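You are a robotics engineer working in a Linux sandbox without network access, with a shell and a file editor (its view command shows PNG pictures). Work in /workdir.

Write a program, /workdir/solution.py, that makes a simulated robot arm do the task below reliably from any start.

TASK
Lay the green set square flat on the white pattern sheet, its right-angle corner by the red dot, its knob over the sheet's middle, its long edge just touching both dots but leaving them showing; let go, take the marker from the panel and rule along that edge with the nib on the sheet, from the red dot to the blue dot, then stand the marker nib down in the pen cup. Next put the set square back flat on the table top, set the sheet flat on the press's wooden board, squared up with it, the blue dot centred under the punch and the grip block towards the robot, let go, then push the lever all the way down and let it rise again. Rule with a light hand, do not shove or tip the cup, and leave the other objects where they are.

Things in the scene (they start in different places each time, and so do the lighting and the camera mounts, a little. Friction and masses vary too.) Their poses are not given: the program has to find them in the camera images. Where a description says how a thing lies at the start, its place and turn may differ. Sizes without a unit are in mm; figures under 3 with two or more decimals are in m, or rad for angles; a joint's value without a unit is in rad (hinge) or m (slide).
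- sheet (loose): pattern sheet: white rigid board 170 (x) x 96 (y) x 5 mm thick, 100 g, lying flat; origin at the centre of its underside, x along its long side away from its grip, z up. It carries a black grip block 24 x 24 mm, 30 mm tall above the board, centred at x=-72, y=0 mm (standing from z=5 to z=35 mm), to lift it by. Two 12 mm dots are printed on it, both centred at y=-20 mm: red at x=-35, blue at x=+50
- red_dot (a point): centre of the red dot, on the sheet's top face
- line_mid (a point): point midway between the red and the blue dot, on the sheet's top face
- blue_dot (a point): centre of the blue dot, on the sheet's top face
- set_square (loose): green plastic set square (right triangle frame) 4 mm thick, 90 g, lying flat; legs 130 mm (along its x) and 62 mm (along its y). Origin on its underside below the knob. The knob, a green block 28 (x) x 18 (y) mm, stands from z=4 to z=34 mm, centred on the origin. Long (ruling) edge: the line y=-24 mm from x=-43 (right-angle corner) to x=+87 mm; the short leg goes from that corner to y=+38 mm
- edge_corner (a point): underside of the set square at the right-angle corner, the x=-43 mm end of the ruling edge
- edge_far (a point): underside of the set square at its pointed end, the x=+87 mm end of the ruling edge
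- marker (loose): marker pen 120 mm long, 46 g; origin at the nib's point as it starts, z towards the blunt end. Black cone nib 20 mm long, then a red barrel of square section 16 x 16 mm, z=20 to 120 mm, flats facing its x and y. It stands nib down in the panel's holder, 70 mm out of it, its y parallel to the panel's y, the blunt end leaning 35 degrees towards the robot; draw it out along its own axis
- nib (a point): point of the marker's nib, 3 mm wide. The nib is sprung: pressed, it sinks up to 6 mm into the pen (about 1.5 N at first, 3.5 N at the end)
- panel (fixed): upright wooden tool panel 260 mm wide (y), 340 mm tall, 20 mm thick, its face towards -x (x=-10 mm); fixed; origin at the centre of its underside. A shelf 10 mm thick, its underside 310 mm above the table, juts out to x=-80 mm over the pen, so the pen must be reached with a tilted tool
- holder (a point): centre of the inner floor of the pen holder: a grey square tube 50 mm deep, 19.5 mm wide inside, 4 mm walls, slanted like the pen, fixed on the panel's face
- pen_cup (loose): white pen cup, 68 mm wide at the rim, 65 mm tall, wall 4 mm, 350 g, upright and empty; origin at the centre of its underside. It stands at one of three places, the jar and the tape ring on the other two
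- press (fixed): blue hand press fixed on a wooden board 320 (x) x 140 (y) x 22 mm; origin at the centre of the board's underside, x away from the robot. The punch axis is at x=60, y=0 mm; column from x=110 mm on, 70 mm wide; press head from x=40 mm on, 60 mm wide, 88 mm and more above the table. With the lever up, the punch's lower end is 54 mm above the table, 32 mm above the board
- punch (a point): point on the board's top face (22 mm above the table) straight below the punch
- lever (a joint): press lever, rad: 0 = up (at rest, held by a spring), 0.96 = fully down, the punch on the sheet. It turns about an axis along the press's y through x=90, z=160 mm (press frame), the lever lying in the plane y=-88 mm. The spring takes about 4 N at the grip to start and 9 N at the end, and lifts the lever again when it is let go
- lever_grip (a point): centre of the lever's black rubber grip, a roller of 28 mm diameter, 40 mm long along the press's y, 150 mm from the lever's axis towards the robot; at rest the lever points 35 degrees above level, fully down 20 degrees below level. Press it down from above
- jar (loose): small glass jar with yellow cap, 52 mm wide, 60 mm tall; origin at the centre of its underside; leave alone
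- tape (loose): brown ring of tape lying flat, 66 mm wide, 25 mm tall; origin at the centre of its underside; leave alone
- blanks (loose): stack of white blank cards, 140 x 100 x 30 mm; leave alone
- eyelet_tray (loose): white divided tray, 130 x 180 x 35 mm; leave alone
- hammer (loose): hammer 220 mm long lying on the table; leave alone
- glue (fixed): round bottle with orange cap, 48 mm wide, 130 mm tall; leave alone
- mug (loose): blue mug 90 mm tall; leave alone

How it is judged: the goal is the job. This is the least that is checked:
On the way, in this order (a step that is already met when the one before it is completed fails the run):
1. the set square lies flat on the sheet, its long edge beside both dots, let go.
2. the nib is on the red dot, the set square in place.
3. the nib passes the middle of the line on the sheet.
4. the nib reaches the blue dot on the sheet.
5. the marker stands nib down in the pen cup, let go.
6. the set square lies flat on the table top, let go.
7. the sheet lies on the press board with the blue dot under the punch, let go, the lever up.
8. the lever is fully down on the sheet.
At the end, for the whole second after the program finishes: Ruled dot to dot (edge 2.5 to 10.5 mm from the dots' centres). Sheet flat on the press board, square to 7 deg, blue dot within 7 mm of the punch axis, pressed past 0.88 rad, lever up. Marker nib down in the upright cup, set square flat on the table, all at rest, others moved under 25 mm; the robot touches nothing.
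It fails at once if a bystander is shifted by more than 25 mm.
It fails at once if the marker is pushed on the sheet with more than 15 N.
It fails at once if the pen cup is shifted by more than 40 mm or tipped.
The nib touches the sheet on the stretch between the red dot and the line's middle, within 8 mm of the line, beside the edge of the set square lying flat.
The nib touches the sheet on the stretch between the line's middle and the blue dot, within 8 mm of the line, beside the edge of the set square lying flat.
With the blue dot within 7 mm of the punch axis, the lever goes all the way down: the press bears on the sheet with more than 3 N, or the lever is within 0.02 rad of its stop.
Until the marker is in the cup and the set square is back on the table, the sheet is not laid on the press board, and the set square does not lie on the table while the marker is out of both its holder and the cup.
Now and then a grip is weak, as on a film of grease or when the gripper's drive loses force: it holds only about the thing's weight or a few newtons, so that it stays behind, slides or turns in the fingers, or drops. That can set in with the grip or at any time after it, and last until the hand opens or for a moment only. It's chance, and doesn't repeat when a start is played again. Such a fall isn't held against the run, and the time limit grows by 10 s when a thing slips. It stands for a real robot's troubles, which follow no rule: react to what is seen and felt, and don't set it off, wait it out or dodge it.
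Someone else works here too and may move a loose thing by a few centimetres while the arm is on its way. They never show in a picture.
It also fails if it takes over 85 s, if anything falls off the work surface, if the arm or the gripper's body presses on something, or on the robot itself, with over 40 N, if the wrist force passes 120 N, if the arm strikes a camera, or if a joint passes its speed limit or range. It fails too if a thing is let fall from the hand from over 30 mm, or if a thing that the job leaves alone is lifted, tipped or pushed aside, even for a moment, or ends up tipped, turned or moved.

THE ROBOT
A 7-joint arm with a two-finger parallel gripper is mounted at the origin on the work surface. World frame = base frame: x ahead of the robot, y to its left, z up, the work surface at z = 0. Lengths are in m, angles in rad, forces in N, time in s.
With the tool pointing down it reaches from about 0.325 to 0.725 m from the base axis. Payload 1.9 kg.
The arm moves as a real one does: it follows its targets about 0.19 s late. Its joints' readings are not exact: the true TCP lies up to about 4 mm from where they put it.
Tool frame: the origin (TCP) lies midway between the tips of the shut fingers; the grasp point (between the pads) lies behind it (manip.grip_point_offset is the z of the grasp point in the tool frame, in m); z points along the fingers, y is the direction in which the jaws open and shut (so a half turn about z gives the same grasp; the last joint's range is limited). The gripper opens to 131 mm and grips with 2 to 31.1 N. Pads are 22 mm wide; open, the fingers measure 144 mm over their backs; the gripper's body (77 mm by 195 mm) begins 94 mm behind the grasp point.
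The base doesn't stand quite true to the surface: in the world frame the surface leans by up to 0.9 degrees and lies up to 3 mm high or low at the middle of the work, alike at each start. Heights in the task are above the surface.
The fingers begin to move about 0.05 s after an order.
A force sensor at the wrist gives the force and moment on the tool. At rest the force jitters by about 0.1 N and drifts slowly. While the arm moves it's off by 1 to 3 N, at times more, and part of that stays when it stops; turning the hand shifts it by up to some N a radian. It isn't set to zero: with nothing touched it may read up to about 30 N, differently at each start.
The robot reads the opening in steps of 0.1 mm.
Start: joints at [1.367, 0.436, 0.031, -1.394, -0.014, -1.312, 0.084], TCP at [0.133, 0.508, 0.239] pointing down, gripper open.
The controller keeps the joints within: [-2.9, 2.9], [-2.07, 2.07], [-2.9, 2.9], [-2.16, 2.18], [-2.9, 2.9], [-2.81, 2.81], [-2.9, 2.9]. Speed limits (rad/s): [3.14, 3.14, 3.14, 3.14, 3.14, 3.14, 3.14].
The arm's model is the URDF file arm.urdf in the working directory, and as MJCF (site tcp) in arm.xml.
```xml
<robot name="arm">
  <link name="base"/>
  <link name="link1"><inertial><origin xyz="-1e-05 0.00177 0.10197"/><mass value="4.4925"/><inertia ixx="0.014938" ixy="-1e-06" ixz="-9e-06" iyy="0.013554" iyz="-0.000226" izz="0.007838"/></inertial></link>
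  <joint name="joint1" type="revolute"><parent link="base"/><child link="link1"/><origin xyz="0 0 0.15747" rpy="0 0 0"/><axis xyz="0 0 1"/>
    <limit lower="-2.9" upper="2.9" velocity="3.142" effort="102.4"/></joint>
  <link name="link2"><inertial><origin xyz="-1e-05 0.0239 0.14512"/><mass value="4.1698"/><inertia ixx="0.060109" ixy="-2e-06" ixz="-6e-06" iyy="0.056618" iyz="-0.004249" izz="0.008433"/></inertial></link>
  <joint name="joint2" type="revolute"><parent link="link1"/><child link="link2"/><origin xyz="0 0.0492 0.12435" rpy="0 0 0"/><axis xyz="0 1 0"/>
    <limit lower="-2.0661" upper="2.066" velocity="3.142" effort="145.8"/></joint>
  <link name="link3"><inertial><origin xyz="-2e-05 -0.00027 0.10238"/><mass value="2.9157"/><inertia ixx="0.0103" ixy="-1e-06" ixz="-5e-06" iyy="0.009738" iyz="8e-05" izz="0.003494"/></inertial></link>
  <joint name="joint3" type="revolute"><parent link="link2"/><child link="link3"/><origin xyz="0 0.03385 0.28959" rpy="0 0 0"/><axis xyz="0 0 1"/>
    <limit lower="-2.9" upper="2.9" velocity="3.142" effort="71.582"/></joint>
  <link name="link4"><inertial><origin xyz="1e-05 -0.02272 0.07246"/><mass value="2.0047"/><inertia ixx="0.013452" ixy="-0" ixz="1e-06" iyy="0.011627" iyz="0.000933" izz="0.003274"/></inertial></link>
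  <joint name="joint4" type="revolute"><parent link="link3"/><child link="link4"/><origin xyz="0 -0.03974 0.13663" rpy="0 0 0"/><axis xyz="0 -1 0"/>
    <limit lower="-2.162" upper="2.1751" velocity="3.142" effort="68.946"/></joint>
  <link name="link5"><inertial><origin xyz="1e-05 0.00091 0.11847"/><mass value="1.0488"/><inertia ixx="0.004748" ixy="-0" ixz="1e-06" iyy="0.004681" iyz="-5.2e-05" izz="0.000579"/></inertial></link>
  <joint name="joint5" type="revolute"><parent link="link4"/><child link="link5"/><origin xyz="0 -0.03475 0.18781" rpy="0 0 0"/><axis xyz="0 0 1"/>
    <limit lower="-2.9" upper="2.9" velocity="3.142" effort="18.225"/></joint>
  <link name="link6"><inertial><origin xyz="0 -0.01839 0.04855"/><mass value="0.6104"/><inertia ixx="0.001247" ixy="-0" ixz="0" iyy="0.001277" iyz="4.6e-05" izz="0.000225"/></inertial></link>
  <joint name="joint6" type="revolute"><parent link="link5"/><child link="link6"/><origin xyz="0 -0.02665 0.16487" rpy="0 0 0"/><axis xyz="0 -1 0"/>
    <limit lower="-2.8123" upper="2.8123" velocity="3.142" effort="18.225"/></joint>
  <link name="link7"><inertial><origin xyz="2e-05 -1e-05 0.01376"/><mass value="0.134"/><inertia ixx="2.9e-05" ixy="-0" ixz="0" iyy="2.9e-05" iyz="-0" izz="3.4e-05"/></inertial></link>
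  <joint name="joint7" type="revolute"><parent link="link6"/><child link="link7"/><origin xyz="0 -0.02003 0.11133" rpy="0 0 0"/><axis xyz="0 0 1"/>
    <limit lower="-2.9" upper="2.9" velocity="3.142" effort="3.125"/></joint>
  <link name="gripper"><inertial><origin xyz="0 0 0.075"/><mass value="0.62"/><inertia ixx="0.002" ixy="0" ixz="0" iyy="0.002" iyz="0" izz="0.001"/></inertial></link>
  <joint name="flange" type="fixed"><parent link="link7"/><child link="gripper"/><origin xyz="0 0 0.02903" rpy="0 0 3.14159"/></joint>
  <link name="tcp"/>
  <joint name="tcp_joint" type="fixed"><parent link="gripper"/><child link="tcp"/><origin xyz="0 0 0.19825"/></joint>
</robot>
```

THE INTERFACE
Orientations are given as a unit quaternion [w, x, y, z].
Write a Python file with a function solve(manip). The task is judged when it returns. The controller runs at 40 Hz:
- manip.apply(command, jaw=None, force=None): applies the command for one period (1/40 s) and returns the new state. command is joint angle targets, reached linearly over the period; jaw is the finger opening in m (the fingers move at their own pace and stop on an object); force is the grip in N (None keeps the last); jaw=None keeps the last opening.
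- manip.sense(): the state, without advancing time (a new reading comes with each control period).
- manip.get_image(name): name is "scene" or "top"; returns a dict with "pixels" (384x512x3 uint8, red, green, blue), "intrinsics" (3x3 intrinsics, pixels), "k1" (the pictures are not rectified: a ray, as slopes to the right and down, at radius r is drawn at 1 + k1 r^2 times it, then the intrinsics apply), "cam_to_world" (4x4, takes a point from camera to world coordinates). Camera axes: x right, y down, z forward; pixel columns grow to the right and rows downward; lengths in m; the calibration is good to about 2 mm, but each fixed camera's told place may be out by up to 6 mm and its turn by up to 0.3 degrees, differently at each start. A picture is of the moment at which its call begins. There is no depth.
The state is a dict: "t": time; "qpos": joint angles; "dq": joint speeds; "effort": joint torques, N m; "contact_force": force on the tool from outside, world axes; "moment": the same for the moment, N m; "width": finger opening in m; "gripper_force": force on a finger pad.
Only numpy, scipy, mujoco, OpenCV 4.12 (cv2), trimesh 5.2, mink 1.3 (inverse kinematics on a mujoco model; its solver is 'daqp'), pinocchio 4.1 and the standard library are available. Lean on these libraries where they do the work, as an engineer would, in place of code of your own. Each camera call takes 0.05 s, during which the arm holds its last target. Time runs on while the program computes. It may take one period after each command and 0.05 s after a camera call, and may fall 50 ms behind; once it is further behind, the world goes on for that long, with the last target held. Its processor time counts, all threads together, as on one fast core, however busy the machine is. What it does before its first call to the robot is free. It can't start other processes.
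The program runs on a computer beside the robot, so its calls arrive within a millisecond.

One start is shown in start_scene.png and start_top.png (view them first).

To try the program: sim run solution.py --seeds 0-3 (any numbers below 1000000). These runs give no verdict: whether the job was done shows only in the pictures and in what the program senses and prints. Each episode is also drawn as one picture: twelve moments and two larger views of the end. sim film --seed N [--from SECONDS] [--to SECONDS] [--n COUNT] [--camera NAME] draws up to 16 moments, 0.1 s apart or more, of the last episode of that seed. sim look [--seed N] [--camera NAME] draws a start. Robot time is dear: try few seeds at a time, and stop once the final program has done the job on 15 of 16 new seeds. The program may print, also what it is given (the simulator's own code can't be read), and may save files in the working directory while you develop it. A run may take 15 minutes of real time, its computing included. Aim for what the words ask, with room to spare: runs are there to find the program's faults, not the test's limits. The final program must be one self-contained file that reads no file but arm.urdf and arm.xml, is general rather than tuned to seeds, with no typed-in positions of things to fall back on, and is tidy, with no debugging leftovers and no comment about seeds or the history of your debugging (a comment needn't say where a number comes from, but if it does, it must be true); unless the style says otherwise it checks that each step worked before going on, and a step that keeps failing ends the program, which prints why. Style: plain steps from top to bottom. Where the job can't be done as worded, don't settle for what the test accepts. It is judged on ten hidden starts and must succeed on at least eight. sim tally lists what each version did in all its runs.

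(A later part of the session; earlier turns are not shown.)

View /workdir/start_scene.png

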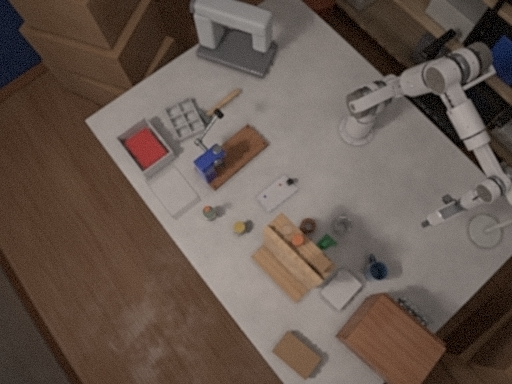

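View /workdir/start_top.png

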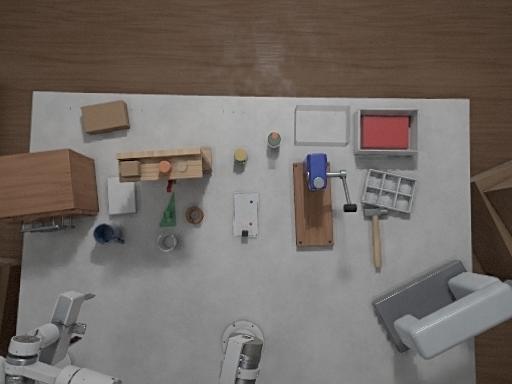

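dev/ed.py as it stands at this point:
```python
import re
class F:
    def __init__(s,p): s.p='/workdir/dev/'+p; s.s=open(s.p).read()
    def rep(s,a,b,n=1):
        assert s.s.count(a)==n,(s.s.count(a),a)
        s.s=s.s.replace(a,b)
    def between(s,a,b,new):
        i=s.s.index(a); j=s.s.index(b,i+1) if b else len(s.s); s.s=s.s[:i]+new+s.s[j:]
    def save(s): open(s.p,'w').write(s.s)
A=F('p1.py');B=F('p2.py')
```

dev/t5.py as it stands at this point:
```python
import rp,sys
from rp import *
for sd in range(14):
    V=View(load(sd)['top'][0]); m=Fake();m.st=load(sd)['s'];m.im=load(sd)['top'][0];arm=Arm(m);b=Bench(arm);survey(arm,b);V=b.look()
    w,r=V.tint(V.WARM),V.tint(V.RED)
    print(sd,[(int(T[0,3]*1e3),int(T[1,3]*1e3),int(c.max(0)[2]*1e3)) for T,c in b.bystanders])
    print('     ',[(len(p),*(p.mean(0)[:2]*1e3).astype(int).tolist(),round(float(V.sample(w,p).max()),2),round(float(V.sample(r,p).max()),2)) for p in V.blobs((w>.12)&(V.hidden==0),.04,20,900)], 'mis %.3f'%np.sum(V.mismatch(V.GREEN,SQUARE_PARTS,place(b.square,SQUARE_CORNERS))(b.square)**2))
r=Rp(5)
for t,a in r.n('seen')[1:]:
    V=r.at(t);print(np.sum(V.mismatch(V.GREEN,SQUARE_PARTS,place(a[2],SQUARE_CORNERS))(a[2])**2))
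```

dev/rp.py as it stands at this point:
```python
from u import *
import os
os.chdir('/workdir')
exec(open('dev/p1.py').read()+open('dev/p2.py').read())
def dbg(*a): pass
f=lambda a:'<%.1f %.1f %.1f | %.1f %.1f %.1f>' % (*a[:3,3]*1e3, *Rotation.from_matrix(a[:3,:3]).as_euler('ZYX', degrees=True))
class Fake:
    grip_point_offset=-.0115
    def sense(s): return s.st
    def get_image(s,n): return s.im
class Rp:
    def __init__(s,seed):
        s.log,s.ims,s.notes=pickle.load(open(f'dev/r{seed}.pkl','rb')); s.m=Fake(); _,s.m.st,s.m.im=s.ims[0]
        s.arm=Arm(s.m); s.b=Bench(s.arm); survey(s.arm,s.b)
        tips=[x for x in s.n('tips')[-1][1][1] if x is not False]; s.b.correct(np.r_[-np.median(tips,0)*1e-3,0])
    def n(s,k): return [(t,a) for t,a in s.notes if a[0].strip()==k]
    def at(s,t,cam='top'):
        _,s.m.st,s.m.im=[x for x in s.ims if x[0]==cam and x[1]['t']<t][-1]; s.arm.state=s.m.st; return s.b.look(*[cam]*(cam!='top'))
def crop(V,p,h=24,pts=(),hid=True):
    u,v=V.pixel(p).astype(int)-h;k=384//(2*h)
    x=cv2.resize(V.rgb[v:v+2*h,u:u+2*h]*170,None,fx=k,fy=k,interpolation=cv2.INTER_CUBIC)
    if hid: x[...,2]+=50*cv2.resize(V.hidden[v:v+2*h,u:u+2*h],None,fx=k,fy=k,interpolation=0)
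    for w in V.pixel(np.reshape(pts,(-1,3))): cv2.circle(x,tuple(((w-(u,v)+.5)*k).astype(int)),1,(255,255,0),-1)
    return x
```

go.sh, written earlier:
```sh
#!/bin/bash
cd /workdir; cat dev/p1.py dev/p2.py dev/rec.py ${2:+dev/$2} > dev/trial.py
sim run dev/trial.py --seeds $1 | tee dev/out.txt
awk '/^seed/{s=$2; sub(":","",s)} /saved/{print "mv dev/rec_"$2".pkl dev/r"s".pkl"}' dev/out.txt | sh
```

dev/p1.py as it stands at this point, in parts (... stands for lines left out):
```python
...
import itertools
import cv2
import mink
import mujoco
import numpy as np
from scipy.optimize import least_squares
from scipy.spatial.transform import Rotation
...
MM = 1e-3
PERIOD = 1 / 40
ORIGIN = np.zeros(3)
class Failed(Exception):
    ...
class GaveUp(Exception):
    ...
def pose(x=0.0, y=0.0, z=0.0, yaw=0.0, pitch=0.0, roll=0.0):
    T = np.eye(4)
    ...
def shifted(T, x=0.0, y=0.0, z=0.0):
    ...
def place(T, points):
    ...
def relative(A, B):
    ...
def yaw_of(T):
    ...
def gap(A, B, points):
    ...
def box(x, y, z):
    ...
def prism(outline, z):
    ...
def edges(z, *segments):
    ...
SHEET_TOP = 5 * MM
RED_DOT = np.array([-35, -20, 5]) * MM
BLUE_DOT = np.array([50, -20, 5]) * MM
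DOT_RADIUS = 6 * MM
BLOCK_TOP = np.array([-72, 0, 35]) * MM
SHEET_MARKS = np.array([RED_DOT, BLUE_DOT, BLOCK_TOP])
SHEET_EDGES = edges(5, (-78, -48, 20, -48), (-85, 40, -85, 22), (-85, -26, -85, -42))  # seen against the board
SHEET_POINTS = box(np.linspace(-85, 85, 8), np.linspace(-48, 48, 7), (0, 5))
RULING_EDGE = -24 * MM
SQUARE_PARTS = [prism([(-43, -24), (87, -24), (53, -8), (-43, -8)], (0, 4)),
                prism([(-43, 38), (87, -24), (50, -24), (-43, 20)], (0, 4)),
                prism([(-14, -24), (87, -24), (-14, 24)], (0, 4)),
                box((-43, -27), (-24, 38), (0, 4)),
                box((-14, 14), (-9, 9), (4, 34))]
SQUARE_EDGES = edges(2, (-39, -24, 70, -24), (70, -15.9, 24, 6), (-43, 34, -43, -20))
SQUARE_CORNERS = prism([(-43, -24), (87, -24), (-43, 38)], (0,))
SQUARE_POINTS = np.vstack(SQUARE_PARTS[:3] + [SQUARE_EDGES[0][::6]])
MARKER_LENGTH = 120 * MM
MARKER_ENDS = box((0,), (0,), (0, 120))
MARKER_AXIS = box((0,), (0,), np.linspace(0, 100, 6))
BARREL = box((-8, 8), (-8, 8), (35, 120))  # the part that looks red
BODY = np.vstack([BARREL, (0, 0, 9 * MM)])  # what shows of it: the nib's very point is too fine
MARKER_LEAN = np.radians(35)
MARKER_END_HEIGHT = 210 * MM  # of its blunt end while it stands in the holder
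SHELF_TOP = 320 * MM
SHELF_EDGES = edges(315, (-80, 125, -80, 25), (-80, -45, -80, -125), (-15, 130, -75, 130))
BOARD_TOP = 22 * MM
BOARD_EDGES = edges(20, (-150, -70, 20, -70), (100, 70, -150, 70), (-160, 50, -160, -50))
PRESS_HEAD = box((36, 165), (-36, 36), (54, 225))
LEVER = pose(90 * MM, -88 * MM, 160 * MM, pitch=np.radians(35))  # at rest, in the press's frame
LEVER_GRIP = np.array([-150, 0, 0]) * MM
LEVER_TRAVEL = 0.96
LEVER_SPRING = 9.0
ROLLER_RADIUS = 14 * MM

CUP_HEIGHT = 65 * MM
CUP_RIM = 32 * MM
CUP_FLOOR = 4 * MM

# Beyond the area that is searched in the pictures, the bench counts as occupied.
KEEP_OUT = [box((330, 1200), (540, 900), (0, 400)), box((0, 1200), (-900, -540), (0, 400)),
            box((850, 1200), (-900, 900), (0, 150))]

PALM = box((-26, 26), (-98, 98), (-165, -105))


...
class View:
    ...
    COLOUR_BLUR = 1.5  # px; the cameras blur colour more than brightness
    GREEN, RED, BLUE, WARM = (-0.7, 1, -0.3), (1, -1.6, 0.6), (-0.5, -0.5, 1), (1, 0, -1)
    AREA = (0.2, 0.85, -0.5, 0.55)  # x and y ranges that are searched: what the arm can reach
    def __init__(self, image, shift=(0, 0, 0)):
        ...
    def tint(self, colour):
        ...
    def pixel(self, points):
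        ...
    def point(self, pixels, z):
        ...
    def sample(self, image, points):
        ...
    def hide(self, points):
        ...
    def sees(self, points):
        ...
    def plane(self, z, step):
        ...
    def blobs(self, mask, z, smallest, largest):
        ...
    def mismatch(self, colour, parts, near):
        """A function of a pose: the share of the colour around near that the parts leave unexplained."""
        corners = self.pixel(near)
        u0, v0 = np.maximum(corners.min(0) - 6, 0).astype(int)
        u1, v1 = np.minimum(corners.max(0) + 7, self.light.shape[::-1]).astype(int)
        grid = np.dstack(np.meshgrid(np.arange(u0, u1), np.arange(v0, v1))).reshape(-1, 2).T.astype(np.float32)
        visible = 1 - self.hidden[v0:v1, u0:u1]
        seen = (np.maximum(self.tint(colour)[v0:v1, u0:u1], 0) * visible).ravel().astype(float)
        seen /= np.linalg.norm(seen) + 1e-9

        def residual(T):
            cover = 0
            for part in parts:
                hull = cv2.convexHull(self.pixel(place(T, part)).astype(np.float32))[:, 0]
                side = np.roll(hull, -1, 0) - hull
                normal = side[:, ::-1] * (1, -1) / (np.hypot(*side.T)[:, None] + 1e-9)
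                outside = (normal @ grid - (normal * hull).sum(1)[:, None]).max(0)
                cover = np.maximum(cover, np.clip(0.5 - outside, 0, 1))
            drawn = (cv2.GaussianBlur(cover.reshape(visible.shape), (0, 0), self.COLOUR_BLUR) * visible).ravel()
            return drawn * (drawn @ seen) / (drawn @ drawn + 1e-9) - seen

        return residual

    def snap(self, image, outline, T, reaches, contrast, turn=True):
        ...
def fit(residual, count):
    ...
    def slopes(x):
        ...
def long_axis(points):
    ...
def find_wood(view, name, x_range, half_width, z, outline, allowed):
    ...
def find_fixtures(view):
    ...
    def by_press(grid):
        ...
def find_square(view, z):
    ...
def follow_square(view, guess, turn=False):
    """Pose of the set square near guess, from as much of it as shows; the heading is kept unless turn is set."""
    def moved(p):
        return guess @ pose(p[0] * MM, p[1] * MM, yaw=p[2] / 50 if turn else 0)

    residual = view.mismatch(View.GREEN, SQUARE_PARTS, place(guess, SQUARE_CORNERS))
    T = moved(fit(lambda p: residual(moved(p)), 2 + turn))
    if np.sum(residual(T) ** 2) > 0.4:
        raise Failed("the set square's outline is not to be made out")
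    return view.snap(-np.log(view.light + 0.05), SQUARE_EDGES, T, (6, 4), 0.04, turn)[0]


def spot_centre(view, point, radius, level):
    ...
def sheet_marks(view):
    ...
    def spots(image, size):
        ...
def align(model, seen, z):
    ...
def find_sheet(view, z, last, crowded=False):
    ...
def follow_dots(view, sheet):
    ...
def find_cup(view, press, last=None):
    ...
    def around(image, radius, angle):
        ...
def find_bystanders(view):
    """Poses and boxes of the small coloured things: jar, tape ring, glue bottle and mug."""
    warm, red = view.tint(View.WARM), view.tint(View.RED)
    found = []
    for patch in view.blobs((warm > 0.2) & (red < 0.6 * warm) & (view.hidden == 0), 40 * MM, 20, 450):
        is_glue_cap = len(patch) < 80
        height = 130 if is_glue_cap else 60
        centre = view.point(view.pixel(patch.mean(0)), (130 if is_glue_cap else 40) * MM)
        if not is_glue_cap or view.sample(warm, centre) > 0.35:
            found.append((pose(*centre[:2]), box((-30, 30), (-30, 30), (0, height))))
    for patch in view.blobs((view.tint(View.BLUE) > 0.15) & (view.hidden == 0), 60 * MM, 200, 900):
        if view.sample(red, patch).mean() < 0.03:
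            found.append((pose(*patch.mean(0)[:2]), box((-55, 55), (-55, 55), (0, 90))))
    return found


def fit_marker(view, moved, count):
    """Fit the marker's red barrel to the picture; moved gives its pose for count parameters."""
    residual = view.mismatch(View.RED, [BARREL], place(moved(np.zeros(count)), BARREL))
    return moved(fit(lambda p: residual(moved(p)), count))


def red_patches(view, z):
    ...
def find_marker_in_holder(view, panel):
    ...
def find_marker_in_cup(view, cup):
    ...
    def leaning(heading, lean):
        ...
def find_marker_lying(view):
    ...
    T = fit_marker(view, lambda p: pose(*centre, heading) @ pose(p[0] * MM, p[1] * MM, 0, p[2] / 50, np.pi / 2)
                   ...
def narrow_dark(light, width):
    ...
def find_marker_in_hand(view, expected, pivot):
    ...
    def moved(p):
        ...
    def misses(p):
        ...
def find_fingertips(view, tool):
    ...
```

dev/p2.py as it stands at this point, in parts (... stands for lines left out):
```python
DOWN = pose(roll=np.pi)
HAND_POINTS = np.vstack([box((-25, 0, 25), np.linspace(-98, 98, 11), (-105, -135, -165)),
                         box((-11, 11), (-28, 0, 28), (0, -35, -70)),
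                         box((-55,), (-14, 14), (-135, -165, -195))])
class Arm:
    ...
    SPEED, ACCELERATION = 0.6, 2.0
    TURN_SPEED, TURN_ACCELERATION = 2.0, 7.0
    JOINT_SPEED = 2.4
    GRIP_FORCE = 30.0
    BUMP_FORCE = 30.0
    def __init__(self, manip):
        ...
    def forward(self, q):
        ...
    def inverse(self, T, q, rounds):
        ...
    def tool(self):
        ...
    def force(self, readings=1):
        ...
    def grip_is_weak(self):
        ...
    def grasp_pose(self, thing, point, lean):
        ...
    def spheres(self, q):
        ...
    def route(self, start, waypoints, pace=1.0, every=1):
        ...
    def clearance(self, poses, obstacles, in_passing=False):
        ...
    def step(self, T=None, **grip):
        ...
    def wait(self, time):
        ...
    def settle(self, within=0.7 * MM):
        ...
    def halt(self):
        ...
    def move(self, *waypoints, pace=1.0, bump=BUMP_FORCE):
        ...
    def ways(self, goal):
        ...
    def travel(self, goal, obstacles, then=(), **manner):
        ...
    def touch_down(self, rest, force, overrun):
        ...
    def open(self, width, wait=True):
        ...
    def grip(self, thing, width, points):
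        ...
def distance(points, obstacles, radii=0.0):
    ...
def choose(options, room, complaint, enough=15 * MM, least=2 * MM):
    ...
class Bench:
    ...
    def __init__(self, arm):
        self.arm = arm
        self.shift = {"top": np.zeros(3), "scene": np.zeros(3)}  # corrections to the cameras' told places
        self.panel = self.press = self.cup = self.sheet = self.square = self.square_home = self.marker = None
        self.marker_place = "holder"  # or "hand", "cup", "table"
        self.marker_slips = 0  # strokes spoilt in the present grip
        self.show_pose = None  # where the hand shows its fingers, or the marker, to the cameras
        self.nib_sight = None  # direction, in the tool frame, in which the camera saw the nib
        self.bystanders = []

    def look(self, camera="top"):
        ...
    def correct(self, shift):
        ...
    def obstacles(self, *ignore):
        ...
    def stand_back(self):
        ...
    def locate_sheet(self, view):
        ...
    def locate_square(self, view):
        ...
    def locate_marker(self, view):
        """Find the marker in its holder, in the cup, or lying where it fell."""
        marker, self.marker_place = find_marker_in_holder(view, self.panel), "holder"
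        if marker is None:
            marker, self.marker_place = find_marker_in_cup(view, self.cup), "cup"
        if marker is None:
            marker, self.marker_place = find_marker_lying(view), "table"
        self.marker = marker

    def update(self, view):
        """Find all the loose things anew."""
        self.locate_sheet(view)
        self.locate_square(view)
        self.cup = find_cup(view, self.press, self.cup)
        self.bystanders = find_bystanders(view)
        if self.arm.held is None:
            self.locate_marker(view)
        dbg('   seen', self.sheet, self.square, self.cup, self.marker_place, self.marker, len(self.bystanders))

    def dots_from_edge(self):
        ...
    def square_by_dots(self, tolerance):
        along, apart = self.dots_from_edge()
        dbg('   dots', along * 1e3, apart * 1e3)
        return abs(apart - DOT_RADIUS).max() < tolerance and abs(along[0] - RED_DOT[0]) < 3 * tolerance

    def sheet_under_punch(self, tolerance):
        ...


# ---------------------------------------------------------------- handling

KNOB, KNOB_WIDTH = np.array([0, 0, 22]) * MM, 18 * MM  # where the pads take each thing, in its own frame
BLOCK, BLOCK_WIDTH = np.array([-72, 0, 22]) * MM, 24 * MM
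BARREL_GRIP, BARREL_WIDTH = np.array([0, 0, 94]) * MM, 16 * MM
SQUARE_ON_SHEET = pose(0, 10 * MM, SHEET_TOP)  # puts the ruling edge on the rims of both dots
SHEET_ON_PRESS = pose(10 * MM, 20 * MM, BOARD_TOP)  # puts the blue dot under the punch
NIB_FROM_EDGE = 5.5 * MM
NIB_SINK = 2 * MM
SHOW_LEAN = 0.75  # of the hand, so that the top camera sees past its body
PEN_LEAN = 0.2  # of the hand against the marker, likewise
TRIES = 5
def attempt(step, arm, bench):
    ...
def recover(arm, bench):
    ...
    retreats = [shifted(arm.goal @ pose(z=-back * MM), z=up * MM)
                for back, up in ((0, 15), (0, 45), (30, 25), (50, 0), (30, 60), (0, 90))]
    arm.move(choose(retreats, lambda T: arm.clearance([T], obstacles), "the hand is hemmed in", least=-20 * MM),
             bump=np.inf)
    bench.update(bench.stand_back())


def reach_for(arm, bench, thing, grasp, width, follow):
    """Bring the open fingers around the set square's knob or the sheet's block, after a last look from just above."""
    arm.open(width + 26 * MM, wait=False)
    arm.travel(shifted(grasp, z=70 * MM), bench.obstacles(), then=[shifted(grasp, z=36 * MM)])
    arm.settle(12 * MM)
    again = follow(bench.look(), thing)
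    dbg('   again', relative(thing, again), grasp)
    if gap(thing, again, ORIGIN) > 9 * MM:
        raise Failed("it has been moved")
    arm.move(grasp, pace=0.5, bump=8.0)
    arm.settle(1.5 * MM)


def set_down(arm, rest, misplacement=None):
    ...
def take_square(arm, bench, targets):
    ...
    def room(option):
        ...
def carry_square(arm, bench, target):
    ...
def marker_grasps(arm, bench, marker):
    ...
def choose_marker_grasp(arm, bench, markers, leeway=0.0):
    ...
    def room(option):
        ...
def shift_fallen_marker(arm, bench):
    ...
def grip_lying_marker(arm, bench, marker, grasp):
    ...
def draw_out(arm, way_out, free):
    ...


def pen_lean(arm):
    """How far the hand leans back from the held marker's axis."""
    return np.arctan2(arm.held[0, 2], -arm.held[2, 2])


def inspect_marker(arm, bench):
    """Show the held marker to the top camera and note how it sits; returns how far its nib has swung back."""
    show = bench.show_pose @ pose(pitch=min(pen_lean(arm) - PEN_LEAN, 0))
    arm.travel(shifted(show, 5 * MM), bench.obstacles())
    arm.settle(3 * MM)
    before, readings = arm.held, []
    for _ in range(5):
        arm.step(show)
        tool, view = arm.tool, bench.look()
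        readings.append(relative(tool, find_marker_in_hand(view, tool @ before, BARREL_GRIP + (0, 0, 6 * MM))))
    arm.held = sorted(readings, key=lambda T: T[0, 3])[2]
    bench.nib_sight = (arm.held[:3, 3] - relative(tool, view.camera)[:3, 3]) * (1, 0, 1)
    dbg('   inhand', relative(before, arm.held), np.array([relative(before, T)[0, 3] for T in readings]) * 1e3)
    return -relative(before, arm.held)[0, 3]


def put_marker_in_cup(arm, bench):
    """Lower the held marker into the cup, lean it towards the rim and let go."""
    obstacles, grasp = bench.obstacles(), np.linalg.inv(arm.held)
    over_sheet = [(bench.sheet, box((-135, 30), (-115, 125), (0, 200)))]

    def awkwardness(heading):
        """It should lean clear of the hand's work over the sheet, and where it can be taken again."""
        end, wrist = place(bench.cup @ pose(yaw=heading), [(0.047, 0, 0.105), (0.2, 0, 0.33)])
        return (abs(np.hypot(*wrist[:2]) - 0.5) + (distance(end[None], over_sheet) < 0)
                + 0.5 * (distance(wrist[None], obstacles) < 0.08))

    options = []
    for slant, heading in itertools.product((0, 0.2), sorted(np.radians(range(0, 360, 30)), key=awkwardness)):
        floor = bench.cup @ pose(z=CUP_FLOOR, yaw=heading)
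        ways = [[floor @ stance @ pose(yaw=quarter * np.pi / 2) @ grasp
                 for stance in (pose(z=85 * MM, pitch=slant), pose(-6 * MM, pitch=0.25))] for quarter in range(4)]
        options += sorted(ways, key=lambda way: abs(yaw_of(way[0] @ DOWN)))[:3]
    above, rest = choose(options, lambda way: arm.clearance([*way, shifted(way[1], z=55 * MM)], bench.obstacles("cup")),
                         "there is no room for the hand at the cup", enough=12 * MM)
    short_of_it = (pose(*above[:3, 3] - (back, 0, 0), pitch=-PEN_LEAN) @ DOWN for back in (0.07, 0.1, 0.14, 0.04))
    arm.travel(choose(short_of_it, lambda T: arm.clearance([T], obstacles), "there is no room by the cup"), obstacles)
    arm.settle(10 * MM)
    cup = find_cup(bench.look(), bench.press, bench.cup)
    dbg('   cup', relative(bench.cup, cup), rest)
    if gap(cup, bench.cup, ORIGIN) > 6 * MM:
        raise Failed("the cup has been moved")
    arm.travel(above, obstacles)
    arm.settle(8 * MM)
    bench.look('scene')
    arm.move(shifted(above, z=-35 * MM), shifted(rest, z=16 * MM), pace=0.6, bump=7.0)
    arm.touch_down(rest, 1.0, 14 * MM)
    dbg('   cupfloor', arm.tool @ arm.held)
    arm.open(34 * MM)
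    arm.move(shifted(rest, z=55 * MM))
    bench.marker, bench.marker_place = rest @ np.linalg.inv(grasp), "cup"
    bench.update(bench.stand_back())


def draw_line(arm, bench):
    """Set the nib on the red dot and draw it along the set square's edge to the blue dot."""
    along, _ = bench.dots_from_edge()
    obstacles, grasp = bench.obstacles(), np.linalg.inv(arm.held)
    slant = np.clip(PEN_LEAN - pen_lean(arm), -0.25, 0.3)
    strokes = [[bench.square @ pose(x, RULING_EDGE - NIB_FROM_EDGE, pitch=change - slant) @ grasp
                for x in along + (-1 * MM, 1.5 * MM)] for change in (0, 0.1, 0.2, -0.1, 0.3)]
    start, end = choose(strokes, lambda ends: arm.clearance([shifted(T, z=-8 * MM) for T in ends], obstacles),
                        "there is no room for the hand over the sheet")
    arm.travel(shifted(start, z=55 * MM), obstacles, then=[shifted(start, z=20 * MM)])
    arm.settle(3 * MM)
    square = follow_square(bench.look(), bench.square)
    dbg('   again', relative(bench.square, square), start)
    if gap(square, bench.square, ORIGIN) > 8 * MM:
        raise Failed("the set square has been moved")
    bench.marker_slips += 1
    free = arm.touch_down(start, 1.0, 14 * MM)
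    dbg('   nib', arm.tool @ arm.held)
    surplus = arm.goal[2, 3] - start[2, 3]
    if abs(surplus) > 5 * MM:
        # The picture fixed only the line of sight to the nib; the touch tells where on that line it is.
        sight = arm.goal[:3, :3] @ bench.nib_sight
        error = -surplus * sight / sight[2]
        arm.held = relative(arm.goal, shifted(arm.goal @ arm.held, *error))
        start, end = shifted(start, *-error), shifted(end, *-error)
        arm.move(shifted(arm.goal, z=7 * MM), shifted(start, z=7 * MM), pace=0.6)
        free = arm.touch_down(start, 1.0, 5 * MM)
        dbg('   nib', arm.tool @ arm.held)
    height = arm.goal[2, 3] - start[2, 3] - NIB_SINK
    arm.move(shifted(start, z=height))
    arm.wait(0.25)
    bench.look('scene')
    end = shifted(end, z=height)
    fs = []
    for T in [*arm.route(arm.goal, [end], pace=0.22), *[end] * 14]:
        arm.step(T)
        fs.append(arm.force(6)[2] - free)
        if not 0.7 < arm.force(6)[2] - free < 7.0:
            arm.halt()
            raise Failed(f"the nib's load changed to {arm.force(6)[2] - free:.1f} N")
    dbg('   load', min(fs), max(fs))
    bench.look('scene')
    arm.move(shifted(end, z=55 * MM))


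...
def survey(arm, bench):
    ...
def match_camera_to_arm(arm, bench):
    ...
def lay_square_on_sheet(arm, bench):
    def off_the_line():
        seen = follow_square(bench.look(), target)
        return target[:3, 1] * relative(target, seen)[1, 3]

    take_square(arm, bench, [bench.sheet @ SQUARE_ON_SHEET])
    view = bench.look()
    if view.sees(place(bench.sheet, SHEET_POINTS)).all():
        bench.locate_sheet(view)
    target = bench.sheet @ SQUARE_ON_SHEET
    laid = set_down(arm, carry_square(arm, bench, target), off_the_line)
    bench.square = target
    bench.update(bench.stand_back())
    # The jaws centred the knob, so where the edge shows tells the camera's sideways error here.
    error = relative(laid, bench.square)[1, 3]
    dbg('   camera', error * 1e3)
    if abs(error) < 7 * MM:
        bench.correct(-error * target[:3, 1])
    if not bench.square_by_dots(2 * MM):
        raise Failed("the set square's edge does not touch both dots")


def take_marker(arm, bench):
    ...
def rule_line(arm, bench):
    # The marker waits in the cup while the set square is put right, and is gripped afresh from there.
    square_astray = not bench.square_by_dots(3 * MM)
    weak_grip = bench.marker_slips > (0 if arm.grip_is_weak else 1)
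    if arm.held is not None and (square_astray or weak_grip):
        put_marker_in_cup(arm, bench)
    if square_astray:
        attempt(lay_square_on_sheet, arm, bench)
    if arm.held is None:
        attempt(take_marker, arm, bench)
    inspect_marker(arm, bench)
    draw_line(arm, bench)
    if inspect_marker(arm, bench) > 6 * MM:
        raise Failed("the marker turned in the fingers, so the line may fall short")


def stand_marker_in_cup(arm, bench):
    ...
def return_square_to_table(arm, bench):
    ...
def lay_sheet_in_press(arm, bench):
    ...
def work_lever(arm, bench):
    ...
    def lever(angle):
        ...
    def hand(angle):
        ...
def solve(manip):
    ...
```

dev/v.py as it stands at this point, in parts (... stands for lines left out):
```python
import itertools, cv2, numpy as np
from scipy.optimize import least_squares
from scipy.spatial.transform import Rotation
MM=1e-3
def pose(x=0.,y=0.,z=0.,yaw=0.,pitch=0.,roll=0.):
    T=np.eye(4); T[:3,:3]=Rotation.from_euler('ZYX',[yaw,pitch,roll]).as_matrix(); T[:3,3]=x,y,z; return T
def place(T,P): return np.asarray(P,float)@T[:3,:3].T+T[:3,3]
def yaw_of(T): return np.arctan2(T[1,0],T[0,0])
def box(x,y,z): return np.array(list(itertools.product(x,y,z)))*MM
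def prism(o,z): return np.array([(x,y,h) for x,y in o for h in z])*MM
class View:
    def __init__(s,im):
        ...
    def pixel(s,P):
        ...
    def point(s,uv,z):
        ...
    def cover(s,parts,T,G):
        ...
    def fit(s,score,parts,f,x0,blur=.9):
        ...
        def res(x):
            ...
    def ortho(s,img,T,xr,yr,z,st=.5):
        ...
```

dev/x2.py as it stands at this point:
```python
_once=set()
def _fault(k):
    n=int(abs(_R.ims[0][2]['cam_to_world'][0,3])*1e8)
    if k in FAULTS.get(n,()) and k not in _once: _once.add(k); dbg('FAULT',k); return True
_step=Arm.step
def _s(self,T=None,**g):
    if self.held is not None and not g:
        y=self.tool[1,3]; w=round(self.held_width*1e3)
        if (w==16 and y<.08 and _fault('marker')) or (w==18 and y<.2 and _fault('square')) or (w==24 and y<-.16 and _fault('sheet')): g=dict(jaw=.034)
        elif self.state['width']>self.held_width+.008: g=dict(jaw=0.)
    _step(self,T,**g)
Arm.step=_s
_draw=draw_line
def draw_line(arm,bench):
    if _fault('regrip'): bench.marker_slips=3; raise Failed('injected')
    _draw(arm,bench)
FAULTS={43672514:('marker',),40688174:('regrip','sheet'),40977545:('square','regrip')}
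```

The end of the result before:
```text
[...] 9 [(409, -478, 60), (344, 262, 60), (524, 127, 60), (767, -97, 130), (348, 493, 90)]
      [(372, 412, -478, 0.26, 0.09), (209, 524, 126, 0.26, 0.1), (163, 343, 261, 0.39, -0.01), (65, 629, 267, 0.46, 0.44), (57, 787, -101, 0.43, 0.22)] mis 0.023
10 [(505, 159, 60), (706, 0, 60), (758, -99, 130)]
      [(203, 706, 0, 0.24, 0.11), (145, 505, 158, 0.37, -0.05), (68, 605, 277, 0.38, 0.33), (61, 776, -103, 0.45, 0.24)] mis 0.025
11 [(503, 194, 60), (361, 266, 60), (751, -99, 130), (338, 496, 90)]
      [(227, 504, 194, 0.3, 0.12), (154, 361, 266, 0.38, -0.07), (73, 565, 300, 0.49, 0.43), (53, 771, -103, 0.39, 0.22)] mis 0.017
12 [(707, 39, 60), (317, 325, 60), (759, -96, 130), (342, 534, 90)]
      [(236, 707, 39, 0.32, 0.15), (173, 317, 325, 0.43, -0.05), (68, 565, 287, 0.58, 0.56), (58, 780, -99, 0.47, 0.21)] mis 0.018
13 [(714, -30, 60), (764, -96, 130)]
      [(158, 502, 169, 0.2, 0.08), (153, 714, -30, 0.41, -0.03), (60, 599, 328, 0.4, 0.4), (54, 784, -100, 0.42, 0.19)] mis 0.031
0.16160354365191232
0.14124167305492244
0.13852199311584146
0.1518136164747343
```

```bash
cd /workdir/dev; python3 - <<'E'
from ed import *
A.between("    for patch in view.blobs((warm > 0.2)","def fit_marker",'''    for patch in view.blobs((warm > 0.11) & (view.hidden == 0), 0, 25, 600):
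        redness = view.sample(red, patch).max() / view.sample(warm, patch).max()
        if redness < 0.7:  # anything redder is the marker
            found.append((patch, *(GLUE if len(patch) < 95 else JAR if redness < 0.2 or len(patch) > 300 else TAPE)))
    found += [(patch, *MUG) for patch in view.blobs((warm < -0.12) & (view.hidden == 0), 0.06, 200, 900)
              if view.sample(view.light, patch).mean() < 0.7]
    return [(pose(*view.point(view.pixel(patch.mean(0)), 0.8 * height * MM)[:2]),
             box((-radius, radius), (-radius, radius), (0, height))) for patch, radius, height in found]


''')
A.rep("# Beyond the area","JAR, TAPE, GLUE, MUG = (28, 60), (33, 25), (28, 130), (55, 90)  # half width and height of their boxes, mm\n\n# Beyond the area")
A.save()
E
python3 t5.py | grep -v "^  "; python3 -c "
from rp import *
for sd in range(2,13):
    r=Rp(sd);o=[]
    for t,a in r.n('seen')[1:]:
        V=r.at(t);r.b.locate_sheet(V);r.b.locate_square(V);T=r.b.square
        o.append('%.2f/%.0f'%(np.sum(V.mismatch(V.GREEN,SQUARE_PARTS,place(T,SQUARE_CORNERS))(T)**2),gap(a[1],r.b.sheet,SHEET_MARKS)*1e3))
    print(sd,*o)
"
```

```text
0 [(699, 21, 25), (485, 127, 60), (770, -99, 130)]
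1 [(409, -452, 60), (354, 274, 25), (669, 26, 60), (759, -89, 130), (400, 530, 90)]
2 [(415, -469, 60), (344, 293, 25), (541, 185, 60), (773, -99, 130), (339, 518, 90)]
3 [(314, 271, 25), (492, 175, 60), (766, -104, 130), (360, 519, 90)]
4 [(487, 149, 25), (343, 305, 60), (759, -101, 130), (351, 523, 90)]
5 [(395, -444, 60), (488, 124, 25), (669, 23, 60), (762, -100, 130), (324, 480, 90)]
6 [(312, 297, 25), (528, 140, 60), (763, -102, 130), (339, 522, 90)]
7 [(394, -470, 60), (333, 229, 25), (526, 166, 60), (765, -101, 130), (319, 535, 90)]
8 [(646, -18, 25), (495, 191, 60), (765, -104, 130), (357, 532, 90)]
9 [(411, -475, 60), (525, 128, 25), (344, 260, 60), (773, -98, 130), (347, 487, 90)]
10 [(709, 0, 25), (504, 158, 60), (763, -100, 130), (329, 490, 90)]
11 [(505, 197, 25), (361, 264, 60), (757, -100, 130), (337, 487, 90)]
12 [(711, 40, 25), (318, 324, 60), (765, -97, 130), (341, 527, 90)]
13 [(503, 171, 25), (712, -30, 60), (770, -98, 130), (345, 499, 90)]
0.16160354365191232
0.14124167305492244
0.13852199311584146
0.1518136164747343
2 0.03/0 0.03/0 0.03/2 0.03/2 0.03/2 0.03/3
3 0.02/0 0.02/0 0.02/1 0.02/3 0.02/3 0.03/3 0.03/3
4 0.04/0 0.03/3 0.04/3 0.04/5 0.03/5 0.02/3 0.02/4 0.02/4
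5 0.16/0 0.14/0 0.14/0 0.15/0
6 0.04/2
7 0.02/3 0.02/1 0.02/1 0.02/1 0.02/1 0.03/1
8 0.03/0 0.02/1 0.02/1 0.02/1 0.02/1 0.02/1 0.02/1
9 0.04/0 0.03/4 0.03/3 0.03/3 0.05/1 0.02/1 0.03/1
10 0.03/2 0.03/0 0.03/0
11 0.04/1 0.03/1 0.03/1 0.03/1 0.04/1 0.02/0
12 0.01/1 0.01/3 0.02/3 0.02/3 0.02/1 0.02/2
```

```bash
cd /workdir/dev; python3 - <<'E'
from ed import *
A.rep('''        visible = 1 - self.hidden[v0:v1, u0:u1]
        seen = (np.maximum(self.tint(colour)[v0:v1, u0:u1], 0) * visible).ravel().astype(float)
''','''        tint = self.tint(colour)[v0:v1, u0:u1]
        other_colour = cv2.dilate((tint < -0.05).astype(np.float32), None)  # may be a thing in front
        visible = 1 - np.maximum(self.hidden[v0:v1, u0:u1], other_colour)
        seen = (np.maximum(tint, 0) * visible).ravel().astype(float)
''')
A.rep('''> 0.4:
        raise Failed("the set square's outline is not to be made out")''','''> (0.12 if turn else 0.4):
        raise Failed("the set square is not seen lying flat where it should be")''')
B.between("        marker, self.marker_place = find_marker_in_holder","    def update",'''        marker, where = find_marker_in_holder(view, self.panel), "holder"
        if marker is None:
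            marker, where = find_marker_in_cup(view, self.cup), "cup"
        if marker is None:
            marker, where = find_marker_lying(view), "table"
        self.marker, self.marker_place = marker, where

''')
B.rep("def reach_for(",'''def has_moved(known, glimpsed):
    """Whether a thing seen in part, past the hand, has left its place; such a look is coarser lengthwise."""
    x, y, _ = abs(relative(known, glimpsed)[:3, 3])
    return x > 11 * MM or y > 5.5 * MM


def reach_for(''')
B.rep("if gap(thing, again, ORIGIN) > 9 * MM:","if has_moved(thing, again):");B.rep("if gap(square, bench.square, ORIGIN) > 8 * MM:","if has_moved(bench.square, square):")
B.rep("SQUARE_ON_SHEET = pose(0, 10 * MM, SHEET_TOP)  # puts the ruling edge on the rims of both dots","EDGE_FROM_DOTS = DOT_RADIUS + 0.4 * MM  # on their rims, erring towards leaving them showing\nSQUARE_ON_SHEET = pose(0, RED_DOT[1] + EDGE_FROM_DOTS - RULING_EDGE, SHEET_TOP)")
B.rep("abs(apart - DOT_RADIUS)","abs(apart - EDGE_FROM_DOTS)");B.rep("square_by_dots(2 * MM)","square_by_dots(2.2 * MM)");B.rep("square_by_dots(3 * MM)","square_by_dots(3.3 * MM)")
B.rep('''    arm.touch_down(rest, 1.0, 14 * MM)
''','''    with contextlib.suppress(Failed):  # a marker that slides in the fingers meets the floor unfelt
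        arm.touch_down(rest, 1.0, 8 * MM)
''')
B.rep("dbg('   cupfloor', arm.tool @ arm.held)","dbg('   cupfloor', arm.tool @ np.linalg.inv(grasp))")
A.rep("import itertools\n","import contextlib\nimport itertools\n")
B.rep("    short_of_it =","    rest = shifted(rest, z=max(CUP_HEIGHT + 16 * MM - rest[2, 3], 0))  # the fingers stay above the rim\n    short_of_it =")
B.rep("bench.marker_slips > (0 if arm.grip_is_weak else 1)","arm.grip_is_weak or bench.strokes > 1")
B.rep("(square_astray or weak_grip):\n","(square_astray or weak_grip):\n        inspect_marker(arm, bench)\n")
B.rep("    inspect_marker(arm, bench)\n    draw_line","    inspect_marker(arm, bench)\n    if arm.grip_is_weak:\n        raise Failed(\"the grip is too weak to rule with\")\n    draw_line")
B.s=B.s.replace("marker_slips","strokes");B.rep("# strokes spoilt in the present grip","# strokes begun in the present grip on the marker")
B.rep("bench.cup, ORIGIN) > 6 * MM","bench.cup, ORIGIN) > 8 * MM")
A.save();B.save()
E
sed -i 's/marker_slips/strokes/' kin.py x2.py; sed -i "s/^FAULTS=.*/FAULTS={43672514:('marker',),40688174:('regrip','sheet'),40977545:('regrip',)}/; s/self.held_width+.008/self.held_width+.004/; s/jaw=.034/jaw=self.held_width+.012/;s/y<-.16/y<-.13/" x2.py; python3 kin.py nominal 160|cut -c1-250;python3 kin.py cup 80|tail -1; ./go.sh 5,10,11 x2.py | grep -vE "give|tips"
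```

```text
Counter({'ok': 160}) [38.825 41.55  45.725]
Counter({'ok': 73, 'rule_line/attempt/take_marker/choose_marker_grasp': 7}) [49.025 51.875 57.825]
seed 5: ran (82.48 s, 0.11 s of it while the program computed)
  peaks (forces smoothed over 0.04 s; joint_speed as a share of its limit): {'wrist_N': 22.3, 'joint_speed': 0.69}
  printed:
    0.00 == survey
    0.10    seen <507.8 -55.5 0.0 | 11.2 0.0 0.0> <435.1 351.2 0.0 | 3.3 0.0 0.0> <372.0 270.0 0.0 | 0.0 0.0 0.0> holder <613.5 300.8 111.7 | -2.3 -35.0 0.0> 5
    0.10 == match_camera_to_arm
    3.17 == lay_square_on_sheet
    5.28    again <0.9 -0.4 0.0 | 0.0 0.0 0.0> <443.5 350.6 10.9 | 3.4 -14.3 180.0>
    6.50    PADFORCE 16.9
    6.53    PADFORCE 7.1
    6.58    PADFORCE 2.9
    6.8 s, lay_square_on_sheet: the grip is too weak to carry the set square
    on putting it back, it slipped out of the fingers
    8.78    seen <513.2 -56.3 0.0 | 11.3 0.0 0.0> <439.7 346.4 0.0 | 2.9 0.0 0.0> <376.0 270.0 0.0 | 0.0 0.0 0.0> holder <619.4 300.1 111.7 | -2.3 -35.0 0.0> 5
    8.78 == lay_square_on_sheet
    10.07    again <1.9 -0.5 0.0 | -0.0 0.0 0.0> <442.5 346.5 10.9 | 2.9 -14.3 180.0>
    15.22    misplaced [ 0.27 -1.33 -0.  ]
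    16.45    down <511.1 -44.7 5.7 | 11.3 0.0 0.0>
    17.93    seen <513.3 -56.3 0.0 | 11.3 0.0 0.0> <508.6 -45.9 5.0 | 11.1 0.0 0.0> <376.0 268.0 0.0 | 0.0 0.0 0.0> holder <619.9 299.9 111.7 | -2.3 -35.0 0.0> 5
    17.93    camera -0.647
    17.93    dots [-32.31  52.69] [7.18 7.  ]
    17.93 == take_marker
    17.93    grasp <574.3 302.4 180.8 | -2.3 -46.5 180.0> <-101.6 -2.3 210.0 | -0.0 -35.0 0.0>
    22.40 == rule_line
    22.40    dots [-32.31  52.69] [7.18 7.  ]
    24.82    inhand <0.6 0.0 1.1 | 0.0 -0.8 0.0> [ 0.55  1.48 -0.44  0.26  0.56]
    24.82 FAULT regrip
    24.8 s, rule_line: injected
    26.12    seen <513.2 -55.6 0.0 | 11.3 0.0 0.0> <508.5 -45.4 5.0 | 11.1 0.0 0.0> <376.0 270.0 0.0 | 0.0 0.0 0.0> hand <619.8 300.5 111.7 | -2.3 -35.0 0.0> 5
    26.12 == rule_line
    26.12    dots [-32.32  52.68] [7.02 6.82]
    27.80    inhand <-1.5 -0.0 -0.4 | 0.0 1.1 0.0> [-1.72 -1.88 -1.5  -0.72 -1.38]
    29.70    cup <0.0 0.0 0.0 | 0.0 0.0 0.0> <385.6 259.0 83.6 | 27.1 -11.3 -165.4>
    33.17    cupfloor <373.2 275.4 4.1 | 30.0 -0.0 14.3>
    34.60    seen <513.2 -55.6 0.0 | 11.3 0.0 0.0> <508.5 -45.3 5.0 | 11.3 0.0 0.0> <376.0 270.0 0.0 | 0.0 0.0 0.0> cup <375.8 296.8 4.0 | -89.6 37.4 0.0> 5
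    34.60 == take_marker
    34.60    grasp <376.2 237.4 77.8 | -89.6 26.0 -180.0> <-272.9 -89.0 99.3 | -87.3 37.4 0.0>
    41.75    inhand <6.2 0.0 -0.0 | -0.0 -3.4 0.0> [5.82 6.24 6.21 6.84 6.16]
    42.90    again <0.6 -0.2 0.0 | -0.0 0.0 0.0> <477.7 -81.6 99.7 | 11.3 -11.5 180.0>
    45.00    nib <481.7 -80.8 -0.2 | 11.2 -3.4 -0.0>
    46.42    nib <481.7 -80.9 5.0 | 11.2 -3.4 -0.0>
    49.48    load 1.751 2.823
    51.23    inhand <-0.9 0.0 -0.5 | -0.0 0.7 -0.0> [-0.47 -1.28 -0.83 -2.54 -0.86]
    51.23 == stand_marker_in_cup
    52.88    cup <2.0 -6.0 0.0 | 0.0 0.0 0.0> <383.5 255.4 91.5 | 27.8 -8.5 -165.5>
    56.35    cupfloor <373.2 275.4 3.8 | 30.0 -0.0 14.3>
    57.77    seen <513.2 -55.6 0.0 | 11.3 0.0 0.0> <508.5 -45.3 5.0 | 11.1 0.0 0.0> <378.0 264.0 0.0 | 0.0 0.0 0.0> cup <368.2 292.6 4.0 | -71.1 39.3 0.0> 5
    57.77    dots [-32.33  52.67] [7.1  6.91]
    57.77 == return_square_to_table
    58.95    again <1.3 -0.2 0.0 | 0.0 0.0 0.0> <511.3 -44.8 15.9 | 11.1 -14.3 180.0>
    64.05    down <440.5 351.1 -0.7 | 3.3 0.0 0.0>
    65.95    seen <513.9 -55.9 0.0 | 11.3 0.0 0.0> <445.0 348.0 0.0 | 3.6 0.0 0.0> <378.0 264.0 0.0 | 0.0 0.0 0.0> cup <368.4 291.7 4.0 | -71.0 38.8 0.0> 5
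    65.95 == lay_sheet_in_press
    67.10    again <0.4 -0.2 0.0 | -0.0 0.0 0.0> <445.5 -69.6 10.7 | 11.3 -11.5 180.0>
    68.95    lifted <-0.2 0.4 0.0 | -0.0 0.0 -0.0>
    71.80    down <602.6 -240.3 22.4 | -3.7 0.0 0.0>
    73.30    seen <602.6 -239.7 22.0 | -4.1 0.0 0.0> <444.9 348.0 0.0 | 3.6 0.0 0.0> <378.0 264.0 0.0 | 0.0 0.0 0.0> cup <368.2 292.4 4.0 | -70.9 39.2 -0.0> 6
    73.30    camera 0.533
    73.30    punch [-0.19  0.17 -0.  ] -0.416
    73.30 == work_lever
    73.30    punch [-0.19  0.17 -0.  ] -0.416
    78.12    bottom 1.002 21.964 0.002 [-9.99  5.42 19.5 ]
    81.08    seen <602.7 -240.1 22.0 | -4.0 0.0 0.0> <444.9 347.4 0.0 | 3.6 0.0 0.0> <378.0 264.0 0.0 | 0.0 0.0 0.0> cup <368.9 291.4 4.0 | -71.7 38.6 0.0> 6
    81.08    punch [-0.1   0.38  0.  ] -0.313
    Done after 81.0 s.
    saved 40977545
seed 10: stopped at 35.98 s: the arm or the gripper's body pressed on something with over 40 N (gripper body/arm wrist3 on panel_c2) (35.98 s, 0.05 s of it while the program computed)
  peaks (forces smoothed over 0.04 s; joint_speed as a share of its limit): {'wrist_N': 40.34, 'joint_speed': 0.73}
  printed:
    0.00 == survey
    0.15    seen <540.6 -51.0 0.0 | 9.3 0.0 0.0> <452.1 256.9 0.0 | -6.6 0.0 0.0> <350.0 286.0 0.0 | 0.0 0.0 0.0> holder <640.5 256.0 111.7 | 7.0 -35.0 0.0> 4
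    0.15 == match_camera_to_arm
    2.77 == lay_square_on_sheet
    3.98    again <1.2 -0.1 0.0 | -0.0 0.0 0.0> <460.8 256.3 10.9 | -6.9 -14.3 180.0>
    8.90    misplaced [-0.03  0.19  0.  ]
    8.90    down <542.8 -40.3 5.4 | 9.2 0.0 0.0>
    10.43    seen <544.5 -50.5 0.0 | 9.2 0.0 0.0> <539.7 -40.1 5.0 | 9.7 0.0 0.0> <354.0 286.0 0.0 | 0.0 0.0 0.0> holder <644.1 256.5 111.7 | 7.0 -35.0 0.0> 4
    10.43    camera 0.649
    10.43    dots [-32.2  52.8] [6.8  7.47]
    10.43 == take_marker
    10.43    grasp <599.0 250.3 180.8 | 7.0 -46.5 180.0> <-105.7 0.9 210.0 | 0.0 -35.0 -0.0>
    14.62 == rule_line
    14.62    dots [-32.2  52.8] [6.8  7.47]
    15.38 FAULT marker
    15.7 s, rule_line: it slipped out of the fingers
    17.18    seen <544.6 -51.2 0.0 | 9.2 0.0 0.0> <539.3 -40.9 5.0 | 9.7 0.0 0.0> <354.0 286.0 0.0 | 0.0 0.0 0.0> table <648.2 58.6 8.0 | 177.4 90.0 0.0> 4
    17.18 == rule_line
    17.18    dots [-31.68  53.32] [6.68 7.44]
    17.18 == take_marker
    24.90    down <415.4 55.2 8.3 | 85.9 90.0 0.0>
    27.10    seen <544.6 -51.2 0.0 | 9.2 0.0 0.0> <539.8 -41.3 5.0 | 10.0 0.0 0.0> <354.0 286.0 0.0 | 0.0 0.0 0.0> table <419.0 55.0 8.0 | 86.2 90.0 0.0> 4
    27.10    grasp <424.7 140.4 9.2 | -93.8 -47.0 -180.0> <-262.3 -53.0 8.0 | -100.9 -90.0 0.0>
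    saved 43672514
seed 11: ran (78.89 s, 0.19 s of it while the program computed)
  peaks (forces smoothed over 0.04 s; joint_speed as a share of its limit): {'wrist_N': 22.21, 'joint_speed': 0.68}
  printed:
    0.00 == survey
    0.15    seen <551.2 35.2 0.0 | -11.7 0.0 0.0> <462.4 283.7 0.0 | 8.0 0.0 0.0> <694.0 -22.0 0.0 | 0.0 0.0 0.0> holder <604.6 274.0 111.7 | 3.6 -35.0 0.0> 4
    0.15 == match_camera_to_arm
    3.38 == lay_square_on_sheet
    5.20    again <4.7 -1.4 0.0 | -0.0 0.0 0.0> <475.0 283.4 10.9 | 9.2 -14.3 180.0>
    9.65    misplaced [-0.37 -1.78 -0.  ]
    11.12    down <563.7 46.8 5.3 | -11.7 0.0 0.0>
    12.68    seen <561.2 34.8 0.0 | -11.7 0.0 0.0> <566.2 44.8 5.0 | -10.6 0.0 0.0> <704.0 -22.0 0.0 | 0.0 0.0 0.0> holder <614.0 274.3 111.7 | 3.6 -35.0 0.0> 4
    12.68    camera -1.453
    12.68    dots [-38.42  46.56] [6.08 7.61]
    12.68 == take_marker
    12.68    grasp <568.8 272.9 180.8 | 3.6 -46.5 180.0> <-106.2 0.1 210.0 | -0.0 -35.0 -0.0>
    16.75 == rule_line
    16.75    dots [-38.42  46.56] [6.08 7.61]
    19.02    inhand <5.5 -0.0 -2.3 | 0.0 -2.0 0.0> [6.19 6.16 5.61 4.4  5.45]
    19.02 FAULT regrip
    19.0 s, rule_line: injected
    20.30    seen <561.5 36.2 0.0 | -11.7 0.0 0.0> <565.7 46.2 5.0 | -10.4 0.0 0.0> <704.0 -20.0 0.0 | 0.0 0.0 0.0> hand <614.3 275.7 111.7 | 3.6 -35.0 0.0> 4
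    20.30 == rule_line
    20.30    dots [-37.68  47.3 ] [5.84 7.66]
    21.90    inhand <-0.2 -0.0 -0.9 | -0.0 0.5 0.0> [-0.93 -0.52 -0.21  0.44  0.36]
    22.65    cup <0.0 0.0 0.0 | 0.0 0.0 0.0> <688.0 -20.0 87.1 | -0.0 -24.3 180.0>
    25.77    cupfloor <710.8 -20.1 6.0 | 0.0 -14.4 -0.0>
    27.57    seen <561.5 36.2 0.0 | -11.7 0.0 0.0> <565.9 46.4 5.0 | -10.5 0.0 0.0> <704.0 -20.0 0.0 | 0.0 0.0 0.0> cup <733.1 -16.9 4.0 | -173.9 38.8 0.0> 4
    27.57 == take_marker
    27.57    grasp <674.3 -23.2 77.7 | 6.1 -38.8 180.0> <-12.2 -302.7 97.5 | 2.5 -38.8 0.0>
    32.42    inhand <-2.8 -0.0 -5.2 | -0.0 4.4 0.0> [-2.81 -2.   -3.29 -3.66 -2.37]
    33.55    again <1.6 -0.3 0.0 | -0.0 0.0 0.0> <505.6 27.6 103.3 | -10.5 -11.5 180.0>
    36.17    nib <522.6 24.4 -5.1 | -10.5 -7.1 0.0>
    37.58    nib <522.6 24.7 5.0 | -10.5 -7.1 0.0>
    40.62    load 1.934 2.911
    42.35    inhand <-0.2 -0.0 -0.1 | -0.0 0.1 -0.0> [ 0.16 -0.45 -1.22 -0.18  0.92]
    42.35 == stand_marker_in_cup
    43.08    cup <-4.0 0.0 0.0 | 0.0 0.0 0.0> <679.9 -20.0 89.1 | -0.0 -18.8 180.0>
    46.23    cupfloor <710.9 -20.1 5.8 | 0.0 -14.4 -0.0>
    48.00    seen <561.5 36.2 0.0 | -11.7 0.0 0.0> <565.9 46.3 5.0 | -10.5 0.0 0.0> <700.0 -22.0 0.0 | 0.0 0.0 0.0> cup <730.5 -22.1 4.0 | 179.9 39.4 0.0> 4
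    48.00    dots [-37.83  47.15] [6.   7.73]
    48.00 == return_square_to_table
    49.20    again <1.4 -0.1 0.0 | -0.0 0.0 0.0> <568.7 45.8 15.9 | -10.5 -14.3 180.0>
    54.17    down <473.2 285.2 -0.3 | 8.0 0.0 0.0>
    55.75    seen <561.8 36.1 0.0 | -11.7 0.0 0.0> <474.9 283.2 0.0 | 9.9 0.0 0.0> <700.0 -22.0 0.0 | 0.0 0.0 0.0> cup <730.6 -22.1 4.0 | 179.8 39.5 0.0> 4
    55.75 == lay_sheet_in_press
    56.85    again <-0.1 0.3 0.0 | -0.0 0.0 0.0> <493.5 50.2 10.7 | -11.7 -11.5 180.0>
    58.70    lifted <0.6 -0.1 -0.0 | -0.0 0.0 -0.0>
    59.77 FAULT sheet
    61.27    down <608.3 -244.8 35.0 | -6.7 0.0 0.0>
    62.77    cupscore 0.479
    62.77    seen <610.7 -230.4 22.0 | 4.1 0.0 0.0> <475.1 283.3 0.0 | 9.3 0.0 0.0> <688.0 -14.0 0.0 | 0.0 0.0 0.0> cup <730.9 1.1 4.0 | -160.6 46.3 0.0> 5
    62.77    camera 14.538
    62.77    punch [ 3.54 24.2   0.  ] 10.730
    62.7 s, lay_sheet_in_press: the blue dot is not centred under the punch
    63.30    cupscore 0.467
    63.30    seen <610.7 -230.5 22.0 | 4.1 0.0 0.0> <475.1 283.3 0.0 | 9.2 0.0 0.0> <688.0 -14.0 0.0 | 0.0 0.0 0.0> cup <731.1 1.1 4.0 | -160.7 46.4 0.0> 5
    63.30 == lay_sheet_in_press
    64.45    again <0.0 0.0 0.0 | 0.0 0.0 0.0> <541.2 -235.5 32.7 | 4.1 -11.5 180.0>
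    66.10    lifted <0.0 0.0 0.0 | -0.0 0.0 0.0>
    68.15    down <608.3 -244.8 22.0 | -6.7 0.0 0.0>
    69.65    cupscore 0.470
    69.65    seen <608.8 -245.8 22.0 | -7.7 0.0 0.0> <474.6 283.2 0.0 | 9.6 0.0 0.0> <688.0 -26.0 0.0 | 0.0 0.0 0.0> cup <734.5 -32.4 4.0 | 172.2 46.9 0.0> 5
    69.65    camera -0.957
    69.65    punch [ 0.22 -1.87  0.  ] -1.051
    69.65 == work_lever
    69.65    punch [ 0.22 -1.87  0.  ] -1.051
    74.47    bottom 1.002 21.802 0.002 [-10.35   4.87  19.11]
    77.45    cupscore 0.493
    77.45    seen <608.9 -244.9 22.0 | -7.8 0.0 0.0> <474.7 284.1 0.0 | 9.6 0.0 0.0> <702.0 -20.0 0.0 | 0.0 0.0 0.0> cup <725.0 -19.3 4.0 | -178.2 35.3 0.0> 5
    77.45    punch [ 0.18 -1.99  0.  ] -1.153
    Done after 77.4 s.
    saved 40688174
seed 5 drawn, picture: /workdir/pics/film_38_5.png
seed 10 drawn, picture: /workdir/pics/film_38_10.png
seed 11 drawn, picture: /workdir/pics/film_38_11.png
3 run
```

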